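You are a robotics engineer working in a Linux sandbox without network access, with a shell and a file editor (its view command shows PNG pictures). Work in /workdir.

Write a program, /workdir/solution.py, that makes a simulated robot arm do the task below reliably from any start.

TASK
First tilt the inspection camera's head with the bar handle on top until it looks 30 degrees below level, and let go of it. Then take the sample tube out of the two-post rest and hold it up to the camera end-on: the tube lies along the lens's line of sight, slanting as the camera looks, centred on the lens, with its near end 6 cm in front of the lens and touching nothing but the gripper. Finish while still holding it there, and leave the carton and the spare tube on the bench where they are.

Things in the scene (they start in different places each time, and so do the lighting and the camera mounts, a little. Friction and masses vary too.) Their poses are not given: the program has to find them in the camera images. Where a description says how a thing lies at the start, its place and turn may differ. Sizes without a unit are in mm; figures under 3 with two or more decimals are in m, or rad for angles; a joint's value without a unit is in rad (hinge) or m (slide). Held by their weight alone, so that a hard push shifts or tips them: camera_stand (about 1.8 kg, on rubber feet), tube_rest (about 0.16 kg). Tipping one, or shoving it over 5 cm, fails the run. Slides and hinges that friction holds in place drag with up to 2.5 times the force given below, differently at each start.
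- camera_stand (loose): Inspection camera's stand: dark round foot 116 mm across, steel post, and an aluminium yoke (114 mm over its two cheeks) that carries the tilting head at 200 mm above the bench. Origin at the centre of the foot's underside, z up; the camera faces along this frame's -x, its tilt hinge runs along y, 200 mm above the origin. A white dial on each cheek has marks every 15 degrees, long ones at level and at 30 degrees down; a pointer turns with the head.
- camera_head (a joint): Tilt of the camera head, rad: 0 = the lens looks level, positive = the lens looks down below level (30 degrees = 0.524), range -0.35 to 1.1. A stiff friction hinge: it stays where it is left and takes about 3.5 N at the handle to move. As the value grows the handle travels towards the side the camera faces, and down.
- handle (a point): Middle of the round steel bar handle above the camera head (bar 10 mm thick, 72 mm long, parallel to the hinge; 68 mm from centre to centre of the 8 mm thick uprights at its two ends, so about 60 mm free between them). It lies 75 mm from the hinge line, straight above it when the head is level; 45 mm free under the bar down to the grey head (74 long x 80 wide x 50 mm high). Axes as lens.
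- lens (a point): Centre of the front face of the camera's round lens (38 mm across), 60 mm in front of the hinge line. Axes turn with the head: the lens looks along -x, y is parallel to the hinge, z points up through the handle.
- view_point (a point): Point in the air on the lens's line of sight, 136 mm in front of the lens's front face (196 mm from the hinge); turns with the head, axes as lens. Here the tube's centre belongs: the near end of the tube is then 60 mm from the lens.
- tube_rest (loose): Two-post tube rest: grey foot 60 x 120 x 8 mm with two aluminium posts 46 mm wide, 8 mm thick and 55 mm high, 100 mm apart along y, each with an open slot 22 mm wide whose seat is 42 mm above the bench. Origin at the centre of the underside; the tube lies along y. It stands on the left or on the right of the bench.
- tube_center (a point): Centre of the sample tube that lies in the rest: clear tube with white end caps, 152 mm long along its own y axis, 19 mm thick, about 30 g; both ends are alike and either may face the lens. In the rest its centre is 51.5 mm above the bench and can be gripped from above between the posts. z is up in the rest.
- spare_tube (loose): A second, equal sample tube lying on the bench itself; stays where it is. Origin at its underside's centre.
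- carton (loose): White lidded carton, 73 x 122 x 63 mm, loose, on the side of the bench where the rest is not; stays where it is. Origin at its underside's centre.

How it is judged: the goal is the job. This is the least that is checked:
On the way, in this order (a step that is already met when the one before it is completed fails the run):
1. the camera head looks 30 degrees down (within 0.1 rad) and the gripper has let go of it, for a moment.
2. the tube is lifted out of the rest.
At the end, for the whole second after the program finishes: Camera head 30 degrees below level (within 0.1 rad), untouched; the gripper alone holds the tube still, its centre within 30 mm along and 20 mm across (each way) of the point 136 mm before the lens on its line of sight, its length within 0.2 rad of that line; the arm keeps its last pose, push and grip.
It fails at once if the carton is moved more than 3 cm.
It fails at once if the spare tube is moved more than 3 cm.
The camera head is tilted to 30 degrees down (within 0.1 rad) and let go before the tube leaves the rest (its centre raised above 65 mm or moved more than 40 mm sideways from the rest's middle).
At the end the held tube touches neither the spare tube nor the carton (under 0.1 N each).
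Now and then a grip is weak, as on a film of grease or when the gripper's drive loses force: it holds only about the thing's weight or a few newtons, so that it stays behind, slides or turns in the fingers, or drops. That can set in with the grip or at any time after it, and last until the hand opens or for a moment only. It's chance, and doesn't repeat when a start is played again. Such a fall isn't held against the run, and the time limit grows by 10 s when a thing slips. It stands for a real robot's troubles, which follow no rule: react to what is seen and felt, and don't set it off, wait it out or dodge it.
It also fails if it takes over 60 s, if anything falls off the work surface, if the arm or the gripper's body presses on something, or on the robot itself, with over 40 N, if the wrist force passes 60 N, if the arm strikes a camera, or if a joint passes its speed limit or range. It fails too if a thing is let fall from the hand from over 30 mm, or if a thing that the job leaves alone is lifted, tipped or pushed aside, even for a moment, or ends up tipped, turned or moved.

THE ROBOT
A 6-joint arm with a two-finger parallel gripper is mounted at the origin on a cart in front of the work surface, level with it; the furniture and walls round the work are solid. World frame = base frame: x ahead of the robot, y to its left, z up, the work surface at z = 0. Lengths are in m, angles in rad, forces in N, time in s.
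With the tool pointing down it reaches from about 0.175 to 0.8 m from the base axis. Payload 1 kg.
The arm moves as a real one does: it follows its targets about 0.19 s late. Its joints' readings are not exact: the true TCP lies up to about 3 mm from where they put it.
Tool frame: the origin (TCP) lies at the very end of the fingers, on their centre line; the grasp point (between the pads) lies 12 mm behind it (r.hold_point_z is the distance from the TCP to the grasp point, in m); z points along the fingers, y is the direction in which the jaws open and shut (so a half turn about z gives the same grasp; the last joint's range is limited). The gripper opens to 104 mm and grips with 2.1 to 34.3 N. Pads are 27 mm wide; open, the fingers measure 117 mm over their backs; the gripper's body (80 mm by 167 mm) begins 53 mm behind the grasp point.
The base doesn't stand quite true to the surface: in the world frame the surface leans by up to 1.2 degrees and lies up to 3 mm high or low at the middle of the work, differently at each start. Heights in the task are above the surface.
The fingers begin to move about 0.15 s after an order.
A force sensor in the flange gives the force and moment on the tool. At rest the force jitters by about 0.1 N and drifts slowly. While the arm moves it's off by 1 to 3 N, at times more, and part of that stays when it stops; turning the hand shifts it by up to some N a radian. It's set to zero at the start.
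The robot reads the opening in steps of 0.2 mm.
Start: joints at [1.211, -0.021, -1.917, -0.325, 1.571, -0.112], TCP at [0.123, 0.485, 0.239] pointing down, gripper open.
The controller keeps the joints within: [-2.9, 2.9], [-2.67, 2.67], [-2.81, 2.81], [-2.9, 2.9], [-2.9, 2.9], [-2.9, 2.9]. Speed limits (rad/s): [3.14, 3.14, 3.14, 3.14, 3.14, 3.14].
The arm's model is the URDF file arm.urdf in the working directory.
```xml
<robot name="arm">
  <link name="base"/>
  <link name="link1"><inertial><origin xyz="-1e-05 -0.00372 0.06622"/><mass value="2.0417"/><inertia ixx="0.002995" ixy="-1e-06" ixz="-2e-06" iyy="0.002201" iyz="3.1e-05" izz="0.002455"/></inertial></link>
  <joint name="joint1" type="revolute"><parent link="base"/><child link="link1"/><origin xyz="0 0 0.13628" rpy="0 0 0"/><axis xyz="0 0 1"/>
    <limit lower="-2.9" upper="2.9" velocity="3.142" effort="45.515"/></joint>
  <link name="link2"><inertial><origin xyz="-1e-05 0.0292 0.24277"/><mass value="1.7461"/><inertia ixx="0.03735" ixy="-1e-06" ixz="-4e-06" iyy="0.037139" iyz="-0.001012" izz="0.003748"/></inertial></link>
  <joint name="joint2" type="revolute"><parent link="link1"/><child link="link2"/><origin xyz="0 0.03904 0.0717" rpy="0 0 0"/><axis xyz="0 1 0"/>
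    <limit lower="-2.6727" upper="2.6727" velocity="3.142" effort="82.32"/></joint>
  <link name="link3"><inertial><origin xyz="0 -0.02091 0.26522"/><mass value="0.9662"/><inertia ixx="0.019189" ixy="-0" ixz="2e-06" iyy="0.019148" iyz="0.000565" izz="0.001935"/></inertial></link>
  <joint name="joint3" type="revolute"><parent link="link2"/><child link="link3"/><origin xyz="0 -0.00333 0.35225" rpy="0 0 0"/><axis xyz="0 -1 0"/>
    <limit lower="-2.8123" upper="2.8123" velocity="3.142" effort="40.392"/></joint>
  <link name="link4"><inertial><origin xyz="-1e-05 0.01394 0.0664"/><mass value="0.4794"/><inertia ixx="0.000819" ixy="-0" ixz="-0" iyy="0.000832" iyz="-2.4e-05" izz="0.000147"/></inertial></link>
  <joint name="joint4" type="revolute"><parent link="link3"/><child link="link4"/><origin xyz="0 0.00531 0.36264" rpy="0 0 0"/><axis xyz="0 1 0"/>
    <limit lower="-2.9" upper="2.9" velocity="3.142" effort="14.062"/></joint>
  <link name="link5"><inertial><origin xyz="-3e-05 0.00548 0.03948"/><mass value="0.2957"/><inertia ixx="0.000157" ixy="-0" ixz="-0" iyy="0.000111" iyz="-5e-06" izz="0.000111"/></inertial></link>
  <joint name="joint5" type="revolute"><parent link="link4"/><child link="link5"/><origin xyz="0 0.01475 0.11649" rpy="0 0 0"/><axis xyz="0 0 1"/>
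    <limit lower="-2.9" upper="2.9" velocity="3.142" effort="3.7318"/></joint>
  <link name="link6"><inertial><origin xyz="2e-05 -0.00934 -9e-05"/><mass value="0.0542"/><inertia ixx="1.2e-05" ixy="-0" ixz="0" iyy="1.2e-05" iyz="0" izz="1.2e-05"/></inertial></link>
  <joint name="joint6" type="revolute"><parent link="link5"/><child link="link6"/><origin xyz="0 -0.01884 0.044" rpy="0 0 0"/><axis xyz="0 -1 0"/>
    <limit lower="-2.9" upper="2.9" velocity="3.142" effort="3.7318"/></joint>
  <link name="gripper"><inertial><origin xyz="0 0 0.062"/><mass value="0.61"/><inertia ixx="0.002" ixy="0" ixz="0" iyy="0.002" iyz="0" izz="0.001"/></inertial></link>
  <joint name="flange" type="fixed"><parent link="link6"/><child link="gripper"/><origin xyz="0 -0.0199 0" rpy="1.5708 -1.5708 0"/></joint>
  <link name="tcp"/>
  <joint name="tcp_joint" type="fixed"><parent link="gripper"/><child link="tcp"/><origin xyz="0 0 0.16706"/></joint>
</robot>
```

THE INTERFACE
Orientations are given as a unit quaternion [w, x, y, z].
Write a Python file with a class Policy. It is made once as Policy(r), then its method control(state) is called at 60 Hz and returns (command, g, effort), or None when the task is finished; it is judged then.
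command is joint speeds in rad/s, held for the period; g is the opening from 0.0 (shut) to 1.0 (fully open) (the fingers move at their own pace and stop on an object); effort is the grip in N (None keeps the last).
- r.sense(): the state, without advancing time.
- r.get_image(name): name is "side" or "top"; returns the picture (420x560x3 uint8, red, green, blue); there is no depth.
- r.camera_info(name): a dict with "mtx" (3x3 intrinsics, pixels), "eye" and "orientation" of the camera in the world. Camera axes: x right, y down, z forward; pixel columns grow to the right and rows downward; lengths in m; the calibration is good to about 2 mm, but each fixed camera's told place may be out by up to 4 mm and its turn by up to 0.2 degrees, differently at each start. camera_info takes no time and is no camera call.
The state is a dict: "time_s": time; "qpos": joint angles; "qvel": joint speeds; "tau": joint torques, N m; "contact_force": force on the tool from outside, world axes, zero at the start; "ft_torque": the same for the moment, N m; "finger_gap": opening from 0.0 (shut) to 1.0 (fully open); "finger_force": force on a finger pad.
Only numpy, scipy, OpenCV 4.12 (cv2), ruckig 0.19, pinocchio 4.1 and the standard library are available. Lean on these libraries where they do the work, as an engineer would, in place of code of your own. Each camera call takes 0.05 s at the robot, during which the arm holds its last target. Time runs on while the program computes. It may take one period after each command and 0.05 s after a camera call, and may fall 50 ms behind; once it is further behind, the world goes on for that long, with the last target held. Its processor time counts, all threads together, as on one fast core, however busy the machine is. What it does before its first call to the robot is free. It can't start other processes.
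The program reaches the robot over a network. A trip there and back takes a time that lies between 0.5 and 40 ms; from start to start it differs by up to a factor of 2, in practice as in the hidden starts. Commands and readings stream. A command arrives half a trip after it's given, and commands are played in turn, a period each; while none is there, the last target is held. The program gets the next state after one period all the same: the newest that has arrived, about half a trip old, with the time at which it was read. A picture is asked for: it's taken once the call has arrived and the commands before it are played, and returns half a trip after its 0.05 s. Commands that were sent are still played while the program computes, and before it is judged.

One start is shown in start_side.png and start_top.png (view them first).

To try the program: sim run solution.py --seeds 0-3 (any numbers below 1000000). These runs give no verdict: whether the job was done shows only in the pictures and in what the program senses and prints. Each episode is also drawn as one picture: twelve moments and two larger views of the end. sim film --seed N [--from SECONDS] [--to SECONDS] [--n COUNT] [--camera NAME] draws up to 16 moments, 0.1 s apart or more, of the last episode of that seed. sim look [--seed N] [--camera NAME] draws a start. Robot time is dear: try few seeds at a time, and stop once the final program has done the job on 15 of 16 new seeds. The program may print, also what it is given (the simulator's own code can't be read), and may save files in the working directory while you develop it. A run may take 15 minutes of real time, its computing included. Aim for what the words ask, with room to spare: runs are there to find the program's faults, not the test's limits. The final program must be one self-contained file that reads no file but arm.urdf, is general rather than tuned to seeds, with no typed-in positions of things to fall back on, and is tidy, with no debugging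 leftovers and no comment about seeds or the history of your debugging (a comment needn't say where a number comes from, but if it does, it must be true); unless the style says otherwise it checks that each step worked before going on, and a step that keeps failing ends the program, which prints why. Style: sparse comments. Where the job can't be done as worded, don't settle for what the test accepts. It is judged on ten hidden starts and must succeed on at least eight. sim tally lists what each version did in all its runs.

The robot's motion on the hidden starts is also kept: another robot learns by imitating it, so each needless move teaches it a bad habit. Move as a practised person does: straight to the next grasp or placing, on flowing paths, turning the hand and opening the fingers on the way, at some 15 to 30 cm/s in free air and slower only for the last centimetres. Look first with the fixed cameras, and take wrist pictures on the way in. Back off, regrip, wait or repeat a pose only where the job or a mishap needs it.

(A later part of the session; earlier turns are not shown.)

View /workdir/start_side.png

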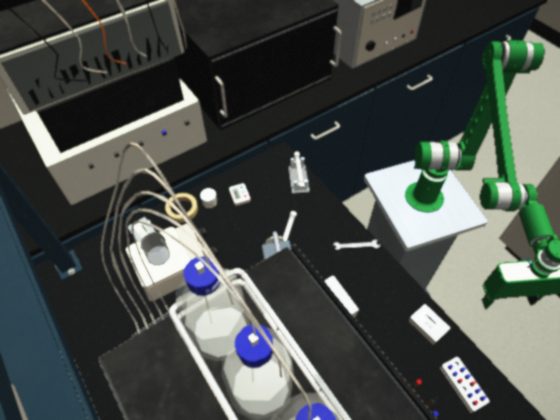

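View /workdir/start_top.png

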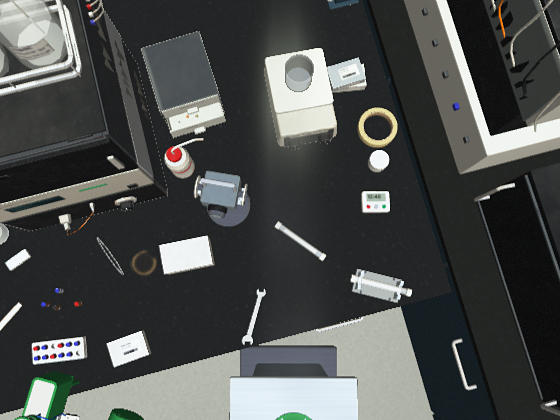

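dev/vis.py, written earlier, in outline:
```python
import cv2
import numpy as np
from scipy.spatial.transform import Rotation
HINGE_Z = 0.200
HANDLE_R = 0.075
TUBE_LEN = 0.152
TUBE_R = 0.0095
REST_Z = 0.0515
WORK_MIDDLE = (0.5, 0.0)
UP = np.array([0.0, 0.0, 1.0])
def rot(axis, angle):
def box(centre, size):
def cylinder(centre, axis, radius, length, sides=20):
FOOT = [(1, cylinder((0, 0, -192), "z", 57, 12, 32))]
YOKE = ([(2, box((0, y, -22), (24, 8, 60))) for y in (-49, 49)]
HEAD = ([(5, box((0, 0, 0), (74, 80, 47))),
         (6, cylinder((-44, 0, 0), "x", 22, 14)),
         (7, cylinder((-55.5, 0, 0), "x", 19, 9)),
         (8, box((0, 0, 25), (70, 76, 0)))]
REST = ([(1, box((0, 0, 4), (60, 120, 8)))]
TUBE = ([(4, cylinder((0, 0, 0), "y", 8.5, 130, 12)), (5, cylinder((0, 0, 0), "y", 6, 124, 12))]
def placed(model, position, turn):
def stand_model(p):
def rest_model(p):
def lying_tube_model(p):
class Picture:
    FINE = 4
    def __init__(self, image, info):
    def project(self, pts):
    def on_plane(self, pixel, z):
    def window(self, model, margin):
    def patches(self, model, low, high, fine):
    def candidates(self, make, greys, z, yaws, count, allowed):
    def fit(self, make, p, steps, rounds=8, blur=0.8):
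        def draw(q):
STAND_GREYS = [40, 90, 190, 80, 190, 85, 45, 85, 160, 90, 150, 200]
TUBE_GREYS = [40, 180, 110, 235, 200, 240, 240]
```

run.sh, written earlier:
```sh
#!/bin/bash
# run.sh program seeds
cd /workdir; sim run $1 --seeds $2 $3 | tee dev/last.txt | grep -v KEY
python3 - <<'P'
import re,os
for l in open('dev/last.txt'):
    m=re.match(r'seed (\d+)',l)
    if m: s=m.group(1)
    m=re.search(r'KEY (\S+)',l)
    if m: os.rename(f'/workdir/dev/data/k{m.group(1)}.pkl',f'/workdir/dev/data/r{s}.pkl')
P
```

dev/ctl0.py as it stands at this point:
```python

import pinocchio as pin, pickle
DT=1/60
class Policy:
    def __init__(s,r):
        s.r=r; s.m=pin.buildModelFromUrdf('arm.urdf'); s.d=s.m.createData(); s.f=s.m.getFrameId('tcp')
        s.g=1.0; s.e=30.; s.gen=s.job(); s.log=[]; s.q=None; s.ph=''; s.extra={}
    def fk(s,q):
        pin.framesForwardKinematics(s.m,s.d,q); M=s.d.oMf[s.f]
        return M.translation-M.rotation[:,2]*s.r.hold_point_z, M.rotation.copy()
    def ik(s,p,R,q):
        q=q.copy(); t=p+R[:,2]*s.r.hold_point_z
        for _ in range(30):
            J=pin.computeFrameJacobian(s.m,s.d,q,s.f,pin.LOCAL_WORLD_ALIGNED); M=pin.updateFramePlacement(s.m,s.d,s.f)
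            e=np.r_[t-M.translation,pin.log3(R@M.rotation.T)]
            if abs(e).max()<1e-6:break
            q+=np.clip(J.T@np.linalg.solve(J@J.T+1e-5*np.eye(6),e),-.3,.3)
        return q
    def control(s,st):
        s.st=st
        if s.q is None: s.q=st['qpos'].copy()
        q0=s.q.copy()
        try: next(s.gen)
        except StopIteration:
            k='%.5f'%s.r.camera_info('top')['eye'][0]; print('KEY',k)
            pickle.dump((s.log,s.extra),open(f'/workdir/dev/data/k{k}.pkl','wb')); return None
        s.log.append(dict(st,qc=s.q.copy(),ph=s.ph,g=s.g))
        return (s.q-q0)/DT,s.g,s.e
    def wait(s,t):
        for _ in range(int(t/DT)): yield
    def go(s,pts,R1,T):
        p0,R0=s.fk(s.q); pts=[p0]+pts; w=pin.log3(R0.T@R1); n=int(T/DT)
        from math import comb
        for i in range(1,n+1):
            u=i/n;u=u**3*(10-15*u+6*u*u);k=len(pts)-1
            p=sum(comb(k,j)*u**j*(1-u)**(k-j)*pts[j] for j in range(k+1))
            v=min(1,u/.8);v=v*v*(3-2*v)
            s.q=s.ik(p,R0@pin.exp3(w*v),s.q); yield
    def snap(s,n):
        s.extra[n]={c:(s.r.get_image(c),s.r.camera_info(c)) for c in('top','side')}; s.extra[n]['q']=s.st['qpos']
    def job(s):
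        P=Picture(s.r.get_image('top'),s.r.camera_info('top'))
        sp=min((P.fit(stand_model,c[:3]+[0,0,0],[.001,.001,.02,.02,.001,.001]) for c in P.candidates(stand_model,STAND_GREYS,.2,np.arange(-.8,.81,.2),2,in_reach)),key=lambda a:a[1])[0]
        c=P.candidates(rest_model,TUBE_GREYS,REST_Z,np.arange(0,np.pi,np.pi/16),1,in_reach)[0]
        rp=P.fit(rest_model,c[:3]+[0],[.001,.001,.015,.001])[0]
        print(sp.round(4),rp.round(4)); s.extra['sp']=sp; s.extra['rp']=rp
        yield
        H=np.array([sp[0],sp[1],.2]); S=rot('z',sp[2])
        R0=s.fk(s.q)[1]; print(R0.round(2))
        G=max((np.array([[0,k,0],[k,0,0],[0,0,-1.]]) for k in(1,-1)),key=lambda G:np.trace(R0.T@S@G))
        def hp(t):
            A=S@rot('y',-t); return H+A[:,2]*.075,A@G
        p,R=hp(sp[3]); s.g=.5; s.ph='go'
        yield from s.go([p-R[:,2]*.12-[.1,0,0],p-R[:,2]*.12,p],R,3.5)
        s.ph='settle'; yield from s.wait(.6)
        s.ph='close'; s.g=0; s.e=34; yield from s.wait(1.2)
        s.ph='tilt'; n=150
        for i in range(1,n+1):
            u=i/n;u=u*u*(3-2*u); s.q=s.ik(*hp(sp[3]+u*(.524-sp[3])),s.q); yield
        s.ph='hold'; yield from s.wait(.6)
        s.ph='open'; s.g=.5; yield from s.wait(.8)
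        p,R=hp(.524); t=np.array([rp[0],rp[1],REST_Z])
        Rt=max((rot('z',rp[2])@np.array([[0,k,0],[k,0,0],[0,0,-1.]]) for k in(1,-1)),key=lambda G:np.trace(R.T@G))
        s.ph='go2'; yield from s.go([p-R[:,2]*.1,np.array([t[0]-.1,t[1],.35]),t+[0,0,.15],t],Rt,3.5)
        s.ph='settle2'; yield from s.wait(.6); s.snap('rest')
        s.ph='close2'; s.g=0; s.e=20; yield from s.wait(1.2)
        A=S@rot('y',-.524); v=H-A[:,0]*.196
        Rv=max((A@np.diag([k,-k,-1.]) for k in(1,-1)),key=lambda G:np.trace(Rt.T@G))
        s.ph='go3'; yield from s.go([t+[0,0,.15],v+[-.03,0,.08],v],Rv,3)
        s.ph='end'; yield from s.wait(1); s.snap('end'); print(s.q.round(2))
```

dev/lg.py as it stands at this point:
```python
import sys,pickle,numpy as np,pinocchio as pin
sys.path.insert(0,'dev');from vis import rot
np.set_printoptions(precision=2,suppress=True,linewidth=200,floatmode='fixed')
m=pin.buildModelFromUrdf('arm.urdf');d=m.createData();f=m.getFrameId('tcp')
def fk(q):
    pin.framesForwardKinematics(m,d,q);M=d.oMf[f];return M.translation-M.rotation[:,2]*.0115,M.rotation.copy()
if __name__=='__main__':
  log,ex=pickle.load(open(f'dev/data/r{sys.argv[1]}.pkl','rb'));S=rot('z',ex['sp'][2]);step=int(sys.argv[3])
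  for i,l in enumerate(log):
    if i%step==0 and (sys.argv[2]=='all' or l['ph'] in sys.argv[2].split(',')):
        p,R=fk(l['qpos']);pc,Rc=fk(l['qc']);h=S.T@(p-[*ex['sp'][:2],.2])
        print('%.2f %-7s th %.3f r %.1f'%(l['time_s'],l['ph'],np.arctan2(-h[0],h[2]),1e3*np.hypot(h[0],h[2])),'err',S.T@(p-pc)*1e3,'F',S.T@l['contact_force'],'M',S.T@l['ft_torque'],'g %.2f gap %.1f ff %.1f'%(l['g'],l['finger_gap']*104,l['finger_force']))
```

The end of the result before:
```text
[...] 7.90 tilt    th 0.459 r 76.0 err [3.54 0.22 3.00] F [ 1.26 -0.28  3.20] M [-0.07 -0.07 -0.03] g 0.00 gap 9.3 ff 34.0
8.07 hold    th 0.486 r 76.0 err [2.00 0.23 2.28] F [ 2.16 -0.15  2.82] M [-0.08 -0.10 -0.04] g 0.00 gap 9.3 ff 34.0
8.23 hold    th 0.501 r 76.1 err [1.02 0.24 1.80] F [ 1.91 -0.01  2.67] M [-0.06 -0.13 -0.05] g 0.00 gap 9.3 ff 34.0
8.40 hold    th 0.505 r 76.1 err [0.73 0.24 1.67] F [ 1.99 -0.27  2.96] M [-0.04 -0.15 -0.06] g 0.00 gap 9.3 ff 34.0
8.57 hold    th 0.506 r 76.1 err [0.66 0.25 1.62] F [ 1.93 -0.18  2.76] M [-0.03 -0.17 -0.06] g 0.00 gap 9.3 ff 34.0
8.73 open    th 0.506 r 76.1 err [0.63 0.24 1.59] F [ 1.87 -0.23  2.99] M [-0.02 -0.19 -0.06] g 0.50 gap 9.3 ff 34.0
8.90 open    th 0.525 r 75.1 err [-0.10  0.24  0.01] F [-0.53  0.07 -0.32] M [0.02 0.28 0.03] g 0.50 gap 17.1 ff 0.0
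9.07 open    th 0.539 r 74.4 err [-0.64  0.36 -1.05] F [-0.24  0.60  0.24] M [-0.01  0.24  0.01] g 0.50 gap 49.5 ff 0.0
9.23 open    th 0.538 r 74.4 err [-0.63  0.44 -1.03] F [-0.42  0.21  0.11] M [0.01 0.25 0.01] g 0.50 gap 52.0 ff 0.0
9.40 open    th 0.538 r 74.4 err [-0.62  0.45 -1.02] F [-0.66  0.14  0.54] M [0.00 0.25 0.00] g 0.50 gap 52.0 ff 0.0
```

```bash
cd /workdir; cat > dev/e0.py <<'E'
import sys;sys.path.insert(0,'dev')
from lg import *;from vis import *
np.set_printoptions(precision=4)
ims=[]
for s in sys.argv[1:]:
    log,ex=pickle.load(open(f'dev/data/r{s}.pkl','rb'));e=ex['end'];sp=ex['sp']
    P=Picture(*e['top']);p,mm=P.fit(stand_model,[*sp[:3],.524,*sp[4:]],[.001,.001,.02,.02,.001,.001],15)
    print(s,sp,p,mm)
    g,R=fk(e['q']);row=[]
    for key,c in (('end','top'),('end','side'),('rest','top'),('rest','side')):
        g,R=fk(ex[key]['q'])
        P=Picture(*ex[key][c]);u,v=P.project(g).astype(int);k=4
        im=cv2.resize(ex[key][c][0][v-60:v+50,u-55:u+55,::-1],None,fx=k,fy=k,interpolation=cv2.INTER_CUBIC)
        for t in(-.076,0,.076):
            w=(P.project(g+R[:,0]*t)-[u-55,v-60]+.5)*k-.5;cv2.circle(im,tuple(w.round().astype(int)),2,(0,0,255),-1)
        row.append(im)
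    ims.append(np.hstack(row))
cv2.imwrite('pics/z.png',np.vstack(ims))
E
python3 dev/e0.py 1 2 3
```

View /workdir/pics/z.png

```text
1 [ 0.6349  0.0871  0.2656 -0.0677 -0.0003  0.0005] [ 0.6375  0.0878  0.2642  0.5128 -0.0028 -0.0001] 0.2441491764606948
2 [ 0.6193  0.0396 -0.2469  0.0579  0.0033  0.0044] [ 0.6199  0.0394 -0.2432  0.4014  0.0030  0.0047] 0.19052955563351592
3 [ 0.6542 -0.0491  0.0503 -0.1063  0.0076  0.0000] [ 0.6561 -0.0490  0.0470  0.4861  0.0057 -0.0001] 0.23082713822633766
```

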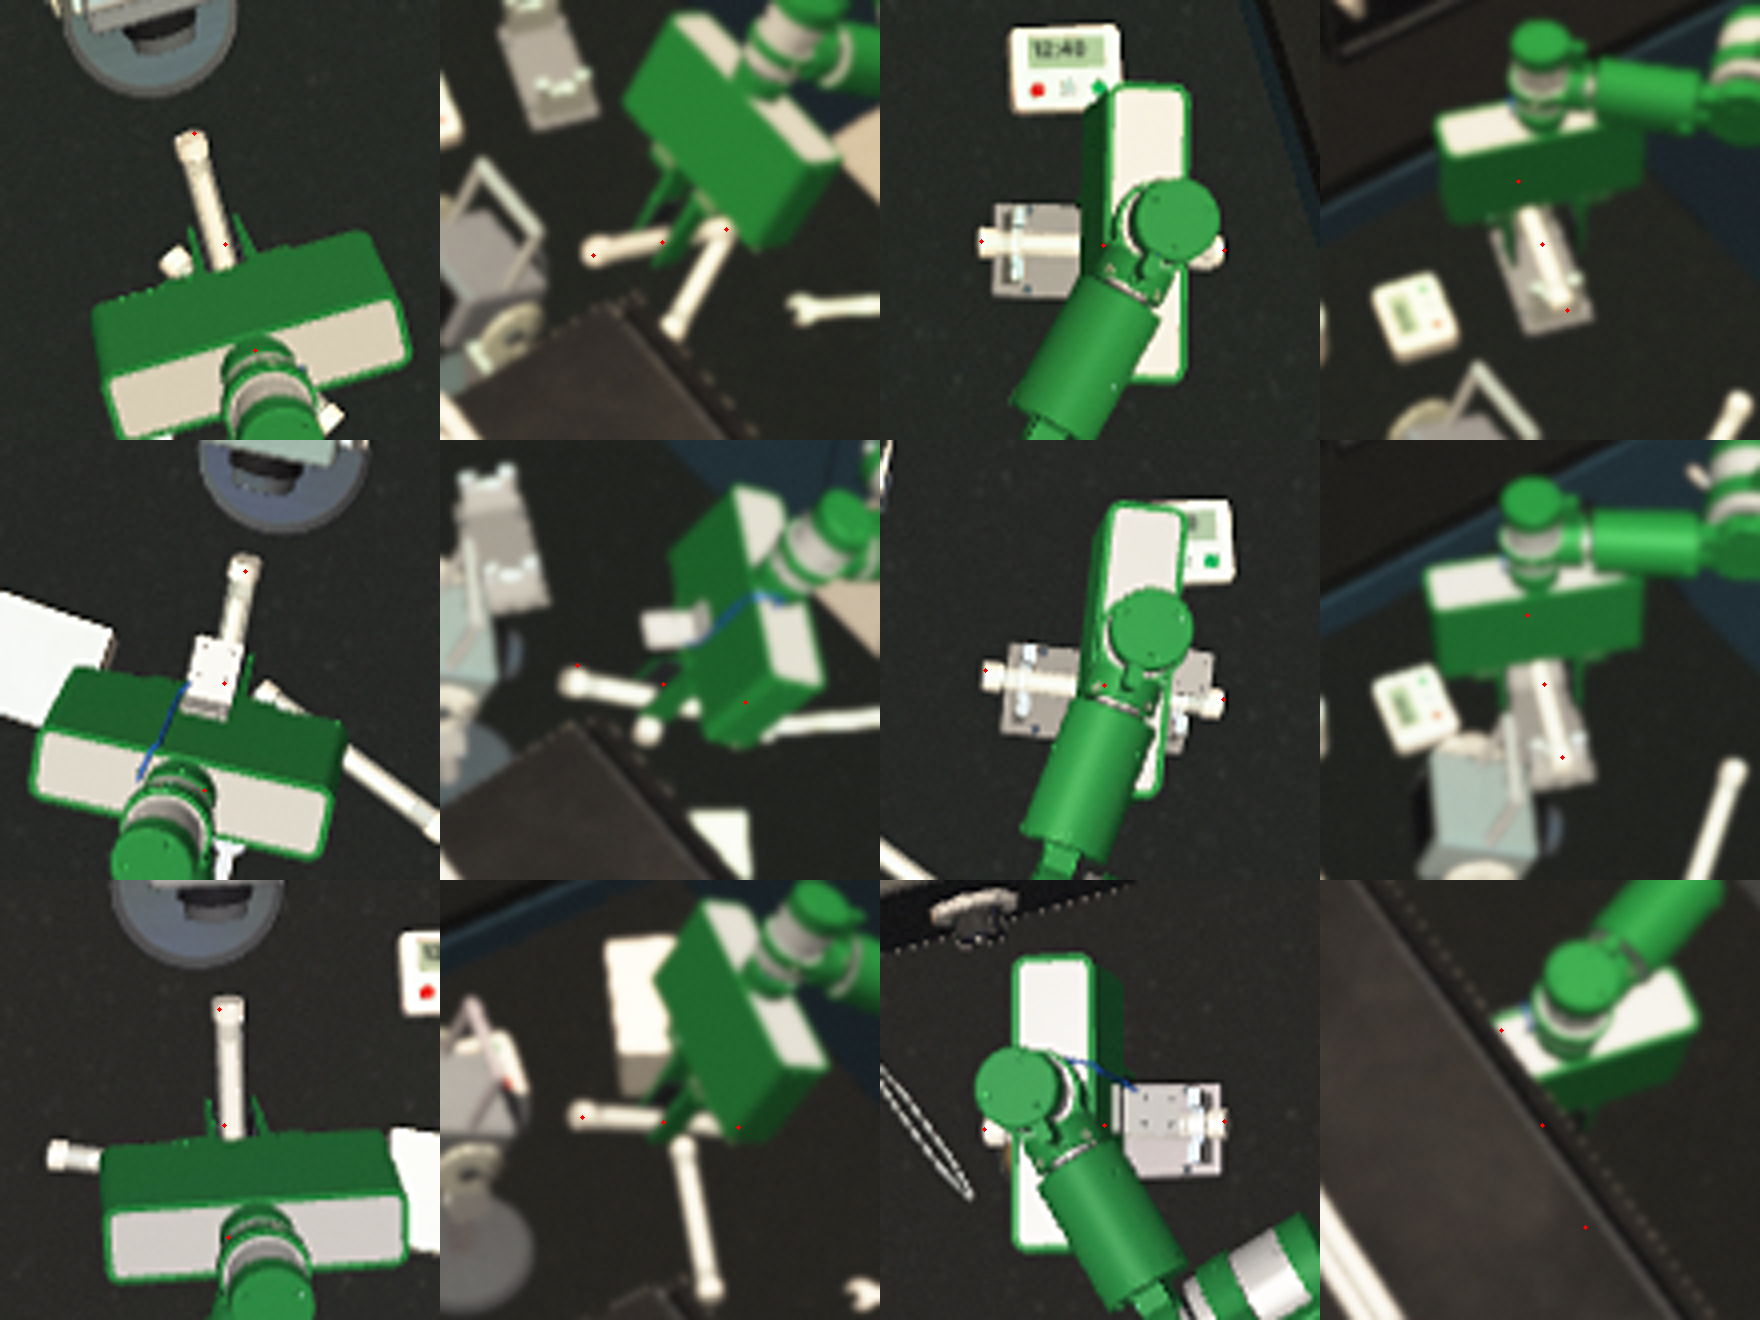

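```bash
cd /workdir; python3 - <<'E'
s=open('dev/ctl0.py').read()
a=s.index("        G=max((np.array([[0,k,0],[k,0,0],[0,0,-1.]]) for k in(1,-1)),key=lambda G:np.trace(R0.T@S@G))")
s=s[:a]+'''        G=np.array([[0,1,0],[1,0,0],[0,0,-1.]]) if MODE!='B' else np.diag([1,-1,-1.])
        def hp(t):
            A=S@rot('y',-t); return H+A[:,2]*{'A':.075,'B':.064,'C':.066}[MODE]+A[:,1]*(.031 if MODE=='C' else 0),A@G
        p,R=hp(sp[3]); s.g=go=1. if MODE=='B' else .4; s.ph='go'
        yield from s.go([p-R[:,2]*.12-[.1,0,0],p-R[:,2]*.12,p],R,3.)
        s.ph='settle'; yield from s.wait(.6)
        s.ph='close'; s.e=34
        for i in range(50): s.g=max(0,s.g-.04/.104/60); yield
        s.g=0; yield from s.wait(.4); s.snap('grip')
        s.ph='tilt'; n=120
        for i in range(1,n+1):
            u=i/n;u=u*u*(3-2*u); s.q=s.ik(*hp(sp[3]+u*(.524-sp[3])),s.q); yield
        s.ph='hold'; yield from s.wait(.6); s.snap('tilted')
        s.ph='open'; s.g=go; yield from s.wait(.6)
        p,R=hp(.524); s.ph='go2'; yield from s.go([p-R[:,2]*.1,p+[-.15,0,.05]],R,1.2); yield from s.wait(.4)
        P=Picture(s.r.get_image('top'),s.r.camera_info('top'))
        print(P.fit(stand_model,[*sp[:3],.5,*sp[4:]],[.001,.001,.02,.02,.001,.001],15))
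'''
for m in 'ABC': open(f'dev/p1{m}.py','w').write(open('dev/vis.py').read()+f'\nMODE="{m}"\nnp.set_printoptions(precision=4,suppress=True)\n'+s.replace("; print(R0.round(2))",""))
E
cat > dev/w.py <<'E'
import sys;sys.path.insert(0,'dev')
from lg import *
log,ex=pickle.load(open(f'dev/data/{sys.argv[1]}.pkl','rb'));S=rot('z',ex['sp'][2]);step=int(sys.argv[2]);H=np.array([*ex['sp'][:2],.2])
pre=[l for l in log if l['ph']=='settle'][-10:]
F0=np.mean([l['contact_force'] for l in pre],0);M0=np.mean([l['ft_torque'] for l in pre],0);R0=fk(pre[-1]['qpos'])[1]
L=[l for l in log if l['ph'] in('close','tilt','hold','open')]
for i in range(0,len(L)-step,step):
    l=L[i+step//2];p,R=fk(l['qpos']);F=np.mean([k['contact_force'] for k in L[i:i+step]],0)-F0;M=np.mean([k['ft_torque'] for k in L[i:i+step]],0)-M0-np.cross(R[:,2]-R0[:,2],[0,0,-.46])
    fl=p-R[:,2]*.1555;Mh=M+np.cross(fl-H,F);Mb=Mh+np.cross([0,0,.2],F);Mg=M+np.cross(fl-p,F);h=S.T@(p-H)
    print('%.2f %-6s th %.3f'%(l['time_s'],l['ph'],np.arctan2(-h[0],h[2])),'F',S.T@F,'Mgrip %.2f hinge %.2f base %.2f / %.2f roll %.2f'%((S.T@Mg)[1],(S.T@Mh)[1],(S.T@Mb)[1],(17.7+F[2])*.058,(S.T@Mb)[0]),'gap %.1f ff %.1f'%(l['finger_gap']*104,l['finger_force']))
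E
for m in A B C; do dev/run.sh dev/p1$m.py 5 | grep -v drawn; cp dev/data/r5.pkl dev/data/r5$m.pkl; python3 dev/w.py r5$m 12; done
```

```text
seed 5: ran (11.69 s, 0.18 s of it while the program computed)
  peaks (forces smoothed over 0.04 s; joint_speed as a share of its limit): {'wrist_N': 11.1, 'joint_speed': 0.47}
  printed:
    [ 0.6417  0.0044 -0.1355 -0.1356  0.0022  0.0029] [ 0.5426  0.2011  2.7338 -0.0044]
    (array([ 0.6425,  0.0042, -0.1318,  0.1639, -0.0025,  0.0035]), np.float64(0.28886901203952))
1 run
3.91 close  th -0.152 F [-0.08 -0.03 -0.03] Mgrip -0.01 hinge -0.02 base -0.04 / 1.03 roll 0.01 gap 41.5 ff 0.0
4.11 close  th -0.152 F [-0.01 -0.05  0.06] Mgrip -0.01 hinge -0.01 base -0.01 / 1.03 roll 0.02 gap 38.7 ff 0.0
4.31 close  th -0.152 F [-0.05  0.01  0.05] Mgrip -0.00 hinge -0.01 base -0.02 / 1.03 roll -0.01 gap 30.9 ff 0.0
4.51 close  th -0.152 F [-0.02  0.10  0.06] Mgrip -0.00 hinge -0.01 base -0.01 / 1.03 roll -0.04 gap 22.9 ff 0.0
4.71 close  th -0.152 F [0.04 0.02 0.09] Mgrip 0.00 hinge 0.01 base 0.01 / 1.03 roll -0.01 gap 14.9 ff 0.0
4.91 close  th -0.150 F [-2.92  0.04  1.92] Mgrip 0.06 hinge -0.18 base -0.77 / 1.14 roll -0.01 gap 9.3 ff 34.0
5.29 tilt   th -0.150 F [-2.89 -0.03  2.27] Mgrip 0.09 hinge -0.15 base -0.73 / 1.16 roll 0.02 gap 9.3 ff 34.0
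5.49 tilt   th -0.147 F [-1.99  0.16  1.87] Mgrip 0.13 hinge -0.04 base -0.44 / 1.14 roll -0.04 gap 9.3 ff 34.0
5.69 tilt   th -0.130 F [2.07 0.50 0.48] Mgrip 0.14 hinge 0.29 base 0.70 / 1.05 roll -0.10 gap 9.3 ff 34.0
5.89 tilt   th -0.077 F [1.68 0.30 1.44] Mgrip 0.17 hinge 0.29 base 0.63 / 1.11 roll -0.01 gap 9.3 ff 34.0
6.09 tilt   th -0.004 F [1.50 0.31 1.18] Mgrip 0.15 hinge 0.27 base 0.57 / 1.09 roll -0.02 gap 9.3 ff 34.0
6.29 tilt   th 0.078 F [0.60 0.33 1.70] Mgrip -0.02 hinge 0.04 base 0.16 / 1.13 roll -0.05 gap 9.3 ff 34.0
6.49 tilt   th 0.162 F [0.65 0.03 2.82] Mgrip -0.03 hinge 0.06 base 0.19 / 1.19 roll 0.07 gap 9.3 ff 34.0
6.69 tilt   th 0.239 F [-0.24  0.04  4.87] Mgrip -0.17 hinge -0.10 base -0.15 / 1.31 roll 0.03 gap 9.3 ff 34.0
6.89 tilt   th 0.303 F [-0.87  0.32  5.28] Mgrip -0.31 hinge -0.25 base -0.42 / 1.33 roll -0.07 gap 9.3 ff 34.0
7.09 tilt   th 0.351 F [-1.61  0.19  7.03] Mgrip -0.39 hinge -0.32 base -0.64 / 1.43 roll 0.00 gap 9.3 ff 34.0
7.29 hold   th 0.380 F [-1.80  0.10  8.04] Mgrip -0.41 hinge -0.30 base -0.66 / 1.49 roll 0.06 gap 9.3 ff 34.0
7.49 hold   th 0.391 F [-1.75  0.12  7.76] Mgrip -0.44 hinge -0.33 base -0.68 / 1.48 roll 0.06 gap 9.3 ff 34.0
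7.69 hold   th 0.393 F [-1.88  0.23  7.67] Mgrip -0.45 hinge -0.35 base -0.72 / 1.47 roll 0.01 gap 9.3 ff 34.0
8.07 open   th 0.393 F [-1.78  0.28  7.77] Mgrip -0.43 hinge -0.31 base -0.67 / 1.48 roll -0.01 gap 9.3 ff 34.0
8.28 open   th 0.425 F [-1.18  0.68  2.51] Mgrip -0.57 hinge -0.57 base -0.81 / 1.17 roll -0.18 gap 21.0 ff 2.4
8.47 open   th 0.476 F [-1.12  0.30  0.74] Mgrip -0.60 hinge -0.65 base -0.87 / 1.07 roll -0.05 gap 41.3 ff 2.3
seed 5: ran (11.77 s, 0.27 s of it while the program computed)
  peaks (forces smoothed over 0.04 s; joint_speed as a share of its limit): {'wrist_N': 11.46, 'joint_speed': 0.45}
  printed:
    [ 0.6417  0.0044 -0.1355 -0.1356  0.0022  0.0029] [ 0.5426  0.2011  2.7338 -0.0044]
    (array([ 0.6422,  0.0004, -0.1845,  0.122 , -0.0019,  0.0034]), np.float64(0.28374652158476504))
1 run
3.97 close  th -0.154 F [ 0.01 -0.04  0.04] Mgrip 0.00 hinge 0.00 base 0.01 / 1.03 roll 0.02 gap 104.0 ff 0.0
4.17 close  th -0.154 F [-0.02 -0.01  0.17] Mgrip -0.01 hinge -0.01 base -0.02 / 1.04 roll 0.01 gap 101.1 ff 0.0
4.37 close  th -0.154 F [0.03 0.01 0.10] Mgrip 0.01 hinge 0.01 base 0.02 / 1.03 roll -0.01 gap 93.1 ff 0.0
4.57 close  th -0.154 F [ 0.04 -0.05  0.09] Mgrip 0.00 hinge 0.01 base 0.01 / 1.03 roll 0.02 gap 85.1 ff 0.0
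4.77 close  th -0.153 F [ 0.18  2.24 -0.13] Mgrip -0.02 hinge -0.01 base 0.02 / 1.02 roll -0.55 gap 77.3 ff 1.3
4.97 close  th -0.153 F [ 0.49  2.64 -0.05] Mgrip -0.01 hinge 0.02 base 0.12 / 1.02 roll -0.62 gap 75.2 ff 34.0
5.35 tilt   th -0.153 F [ 0.57  2.54 -0.13] Mgrip 0.00 hinge 0.04 base 0.15 / 1.02 roll -0.59 gap 75.2 ff 34.0
5.55 tilt   th -0.156 F [0.06 2.90 2.11] Mgrip 0.11 hinge 0.09 base 0.10 / 1.15 roll -0.60 gap 75.2 ff 34.0
5.75 tilt   th -0.132 F [1.99 3.20 2.44] Mgrip 0.18 hinge 0.29 base 0.69 / 1.17 roll -0.42 gap 75.2 ff 34.0
5.95 tilt   th -0.079 F [1.97 2.71 3.03] Mgrip 0.24 hinge 0.35 base 0.75 / 1.20 roll -0.15 gap 75.2 ff 34.1
6.15 tilt   th -0.009 F [1.63 2.58 3.48] Mgrip 0.19 hinge 0.30 base 0.62 / 1.23 roll -0.17 gap 75.2 ff 34.1
6.35 tilt   th 0.069 F [1.00 2.55 4.42] Mgrip 0.07 hinge 0.15 base 0.35 / 1.28 roll -0.25 gap 75.4 ff 34.0
6.55 tilt   th 0.149 F [0.86 1.87 6.26] Mgrip 0.06 hinge 0.18 base 0.35 / 1.39 roll -0.08 gap 75.4 ff 34.0
6.75 tilt   th 0.222 F [-0.22  1.39  8.56] Mgrip -0.05 hinge 0.07 base 0.03 / 1.52 roll -0.02 gap 75.4 ff 34.0
6.95 tilt   th 0.283 F [-0.78  1.53  9.12] Mgrip -0.14 hinge -0.01 base -0.17 / 1.56 roll -0.19 gap 75.4 ff 34.0
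7.15 tilt   th 0.331 F [-2.01  0.76 11.46] Mgrip -0.23 hinge -0.10 base -0.50 / 1.69 roll 0.02 gap 75.4 ff 34.0
7.35 hold   th 0.364 F [-2.04  0.52 11.98] Mgrip -0.16 hinge 0.01 base -0.39 / 1.72 roll 0.05 gap 75.4 ff 33.9
7.55 hold   th 0.378 F [-2.27  0.66 11.45] Mgrip -0.19 hinge -0.04 base -0.49 / 1.69 roll -0.01 gap 75.4 ff 33.9
7.75 hold   th 0.379 F [-2.38  0.83 11.29] Mgrip -0.21 hinge -0.06 base -0.54 / 1.68 roll -0.08 gap 75.4 ff 33.9
8.13 open   th 0.380 F [-2.32  0.69 11.30] Mgrip -0.20 hinge -0.05 base -0.51 / 1.68 roll -0.02 gap 75.4 ff 33.9
8.33 open   th 0.483 F [-4.29  0.52  3.45] Mgrip -0.28 hinge -0.43 base -1.29 / 1.23 roll -0.12 gap 87.0 ff 0.0
8.53 open   th 0.520 F [-4.97  0.27  1.20] Mgrip -0.27 hinge -0.51 base -1.51 / 1.10 roll -0.07 gap 103.8 ff 0.0
seed 5: ran (11.72 s, 0.22 s of it while the program computed)
  peaks (forces smoothed over 0.04 s; joint_speed as a share of its limit): {'wrist_N': 5.7, 'joint_speed': 0.45}
  printed:
    [ 0.6417  0.0044 -0.1355 -0.1356  0.0022  0.0029] [ 0.5426  0.2011  2.7338 -0.0044]
    (array([ 0.6433,  0.0042, -0.1303,  0.4621,  0.0007,  0.0029]), np.float64(0.19111287165930496))
1 run
3.96 close  th -0.155 F [-0.03 -0.01  0.04] Mgrip -0.01 hinge -0.01 base -0.02 / 1.03 roll 0.00 gap 41.5 ff 0.0
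4.16 close  th -0.154 F [-0.03  0.00  0.06] Mgrip -0.00 hinge -0.01 base -0.01 / 1.03 roll -0.00 gap 38.7 ff 0.0
4.36 close  th -0.155 F [-0.01  0.07  0.09] Mgrip 0.00 hinge 0.00 base 0.00 / 1.03 roll -0.03 gap 30.9 ff 0.0
4.56 close  th -0.155 F [-0.06  0.13  0.10] Mgrip -0.01 hinge -0.01 base -0.02 / 1.03 roll -0.05 gap 22.9 ff 0.0
4.76 close  th -0.155 F [-0.13  0.09  0.26] Mgrip -0.00 hinge -0.02 base -0.04 / 1.04 roll -0.04 gap 14.9 ff 0.0
4.96 close  th -0.153 F [-3.25  0.17  2.62] Mgrip 0.04 hinge -0.20 base -0.85 / 1.18 roll 0.01 gap 9.1 ff 34.0
5.34 tilt   th -0.153 F [-3.19  0.25  3.00] Mgrip 0.06 hinge -0.18 base -0.82 / 1.20 roll -0.01 gap 9.1 ff 34.0
5.54 tilt   th -0.155 F [-3.07  0.36  3.64] Mgrip 0.12 hinge -0.12 base -0.73 / 1.24 roll 0.00 gap 9.1 ff 34.0
5.74 tilt   th -0.139 F [1.14 0.83 2.47] Mgrip 0.16 hinge 0.21 base 0.44 / 1.17 roll -0.12 gap 9.1 ff 34.0
5.94 tilt   th -0.085 F [1.45 0.68 3.01] Mgrip 0.33 hinge 0.41 base 0.70 / 1.20 roll 0.01 gap 9.3 ff 34.3
6.14 tilt   th -0.011 F [1.20 0.60 2.52] Mgrip 0.33 hinge 0.41 base 0.65 / 1.17 roll 0.03 gap 9.3 ff 34.3
6.34 tilt   th 0.076 F [0.11 0.85 2.19] Mgrip 0.17 hinge 0.19 base 0.21 / 1.15 roll -0.09 gap 9.1 ff 34.3
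6.54 tilt   th 0.171 F [0.06 0.60 1.90] Mgrip 0.15 hinge 0.17 base 0.18 / 1.14 roll 0.01 gap 9.1 ff 34.3
6.74 tilt   th 0.264 F [-1.11  0.42  2.18] Mgrip -0.01 hinge -0.05 base -0.27 / 1.15 roll 0.09 gap 9.1 ff 34.2
6.94 tilt   th 0.350 F [-1.51  1.03  1.16] Mgrip -0.11 hinge -0.18 base -0.48 / 1.09 roll -0.17 gap 9.1 ff 34.2
7.14 tilt   th 0.419 F [-2.45  0.62  1.47] Mgrip -0.21 hinge -0.32 base -0.81 / 1.11 roll 0.00 gap 9.1 ff 34.2
7.34 hold   th 0.466 F [-2.42  0.45  0.72] Mgrip -0.19 hinge -0.31 base -0.79 / 1.07 roll 0.06 gap 9.1 ff 34.2
7.54 hold   th 0.485 F [-2.35  0.67  0.75] Mgrip -0.22 hinge -0.33 base -0.81 / 1.07 roll -0.01 gap 9.1 ff 34.2
7.74 hold   th 0.489 F [-2.31  0.64  1.43] Mgrip -0.29 hinge -0.38 base -0.84 / 1.11 roll -0.01 gap 9.1 ff 34.1
8.12 open   th 0.491 F [-2.00  0.51  2.41] Mgrip -0.33 hinge -0.37 base -0.77 / 1.17 roll 0.05 gap 9.1 ff 34.1
8.32 open   th 0.527 F [-3.17  0.52 -0.98] Mgrip -0.46 hinge -0.67 base -1.30 / 0.97 roll -0.15 gap 20.8 ff 0.0
8.53 open   th 0.562 F [-4.19  0.30 -2.33] Mgrip -0.46 hinge -0.76 base -1.60 / 0.89 roll -0.12 gap 41.1 ff 0.0
```

```bash
cd /workdir; ls pics; cat > dev/e1.py <<'E'
import sys;sys.path.insert(0,'dev')
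from lg import *;from vis import *
ims=[]
for s in sys.argv[1:]:
    log,ex=pickle.load(open(f'dev/data/{s}.pkl','rb'));sp=ex['sp'];row=[]
    for key,c in (('grip','side'),('tilted','side'),('grip','top'),('tilted','top')):
        P=Picture(*ex[key][c]);u,v=P.project(np.array([*sp[:2],.2])).astype(int);k=5
        row.append(cv2.resize(ex[key][c][0][v-45:v+45,u-45:u+45,::-1],None,fx=k,fy=k,interpolation=cv2.INTER_CUBIC))
    ims.append(np.hstack(row))
cv2.imwrite('pics/z.png',np.vstack(ims))
E
python3 dev/e1.py r5A r5B r5C
```

View /workdir/pics/z.png

```text
film_23_1.png
film_23_2.png
film_23_3.png
film_24_5.png
film_25_5.png
film_26_5.png
look_1.png
m_side0.png
m_side1.png
m_top0.png
m_top1.png
z.png
z_re.png
z_st.png
```

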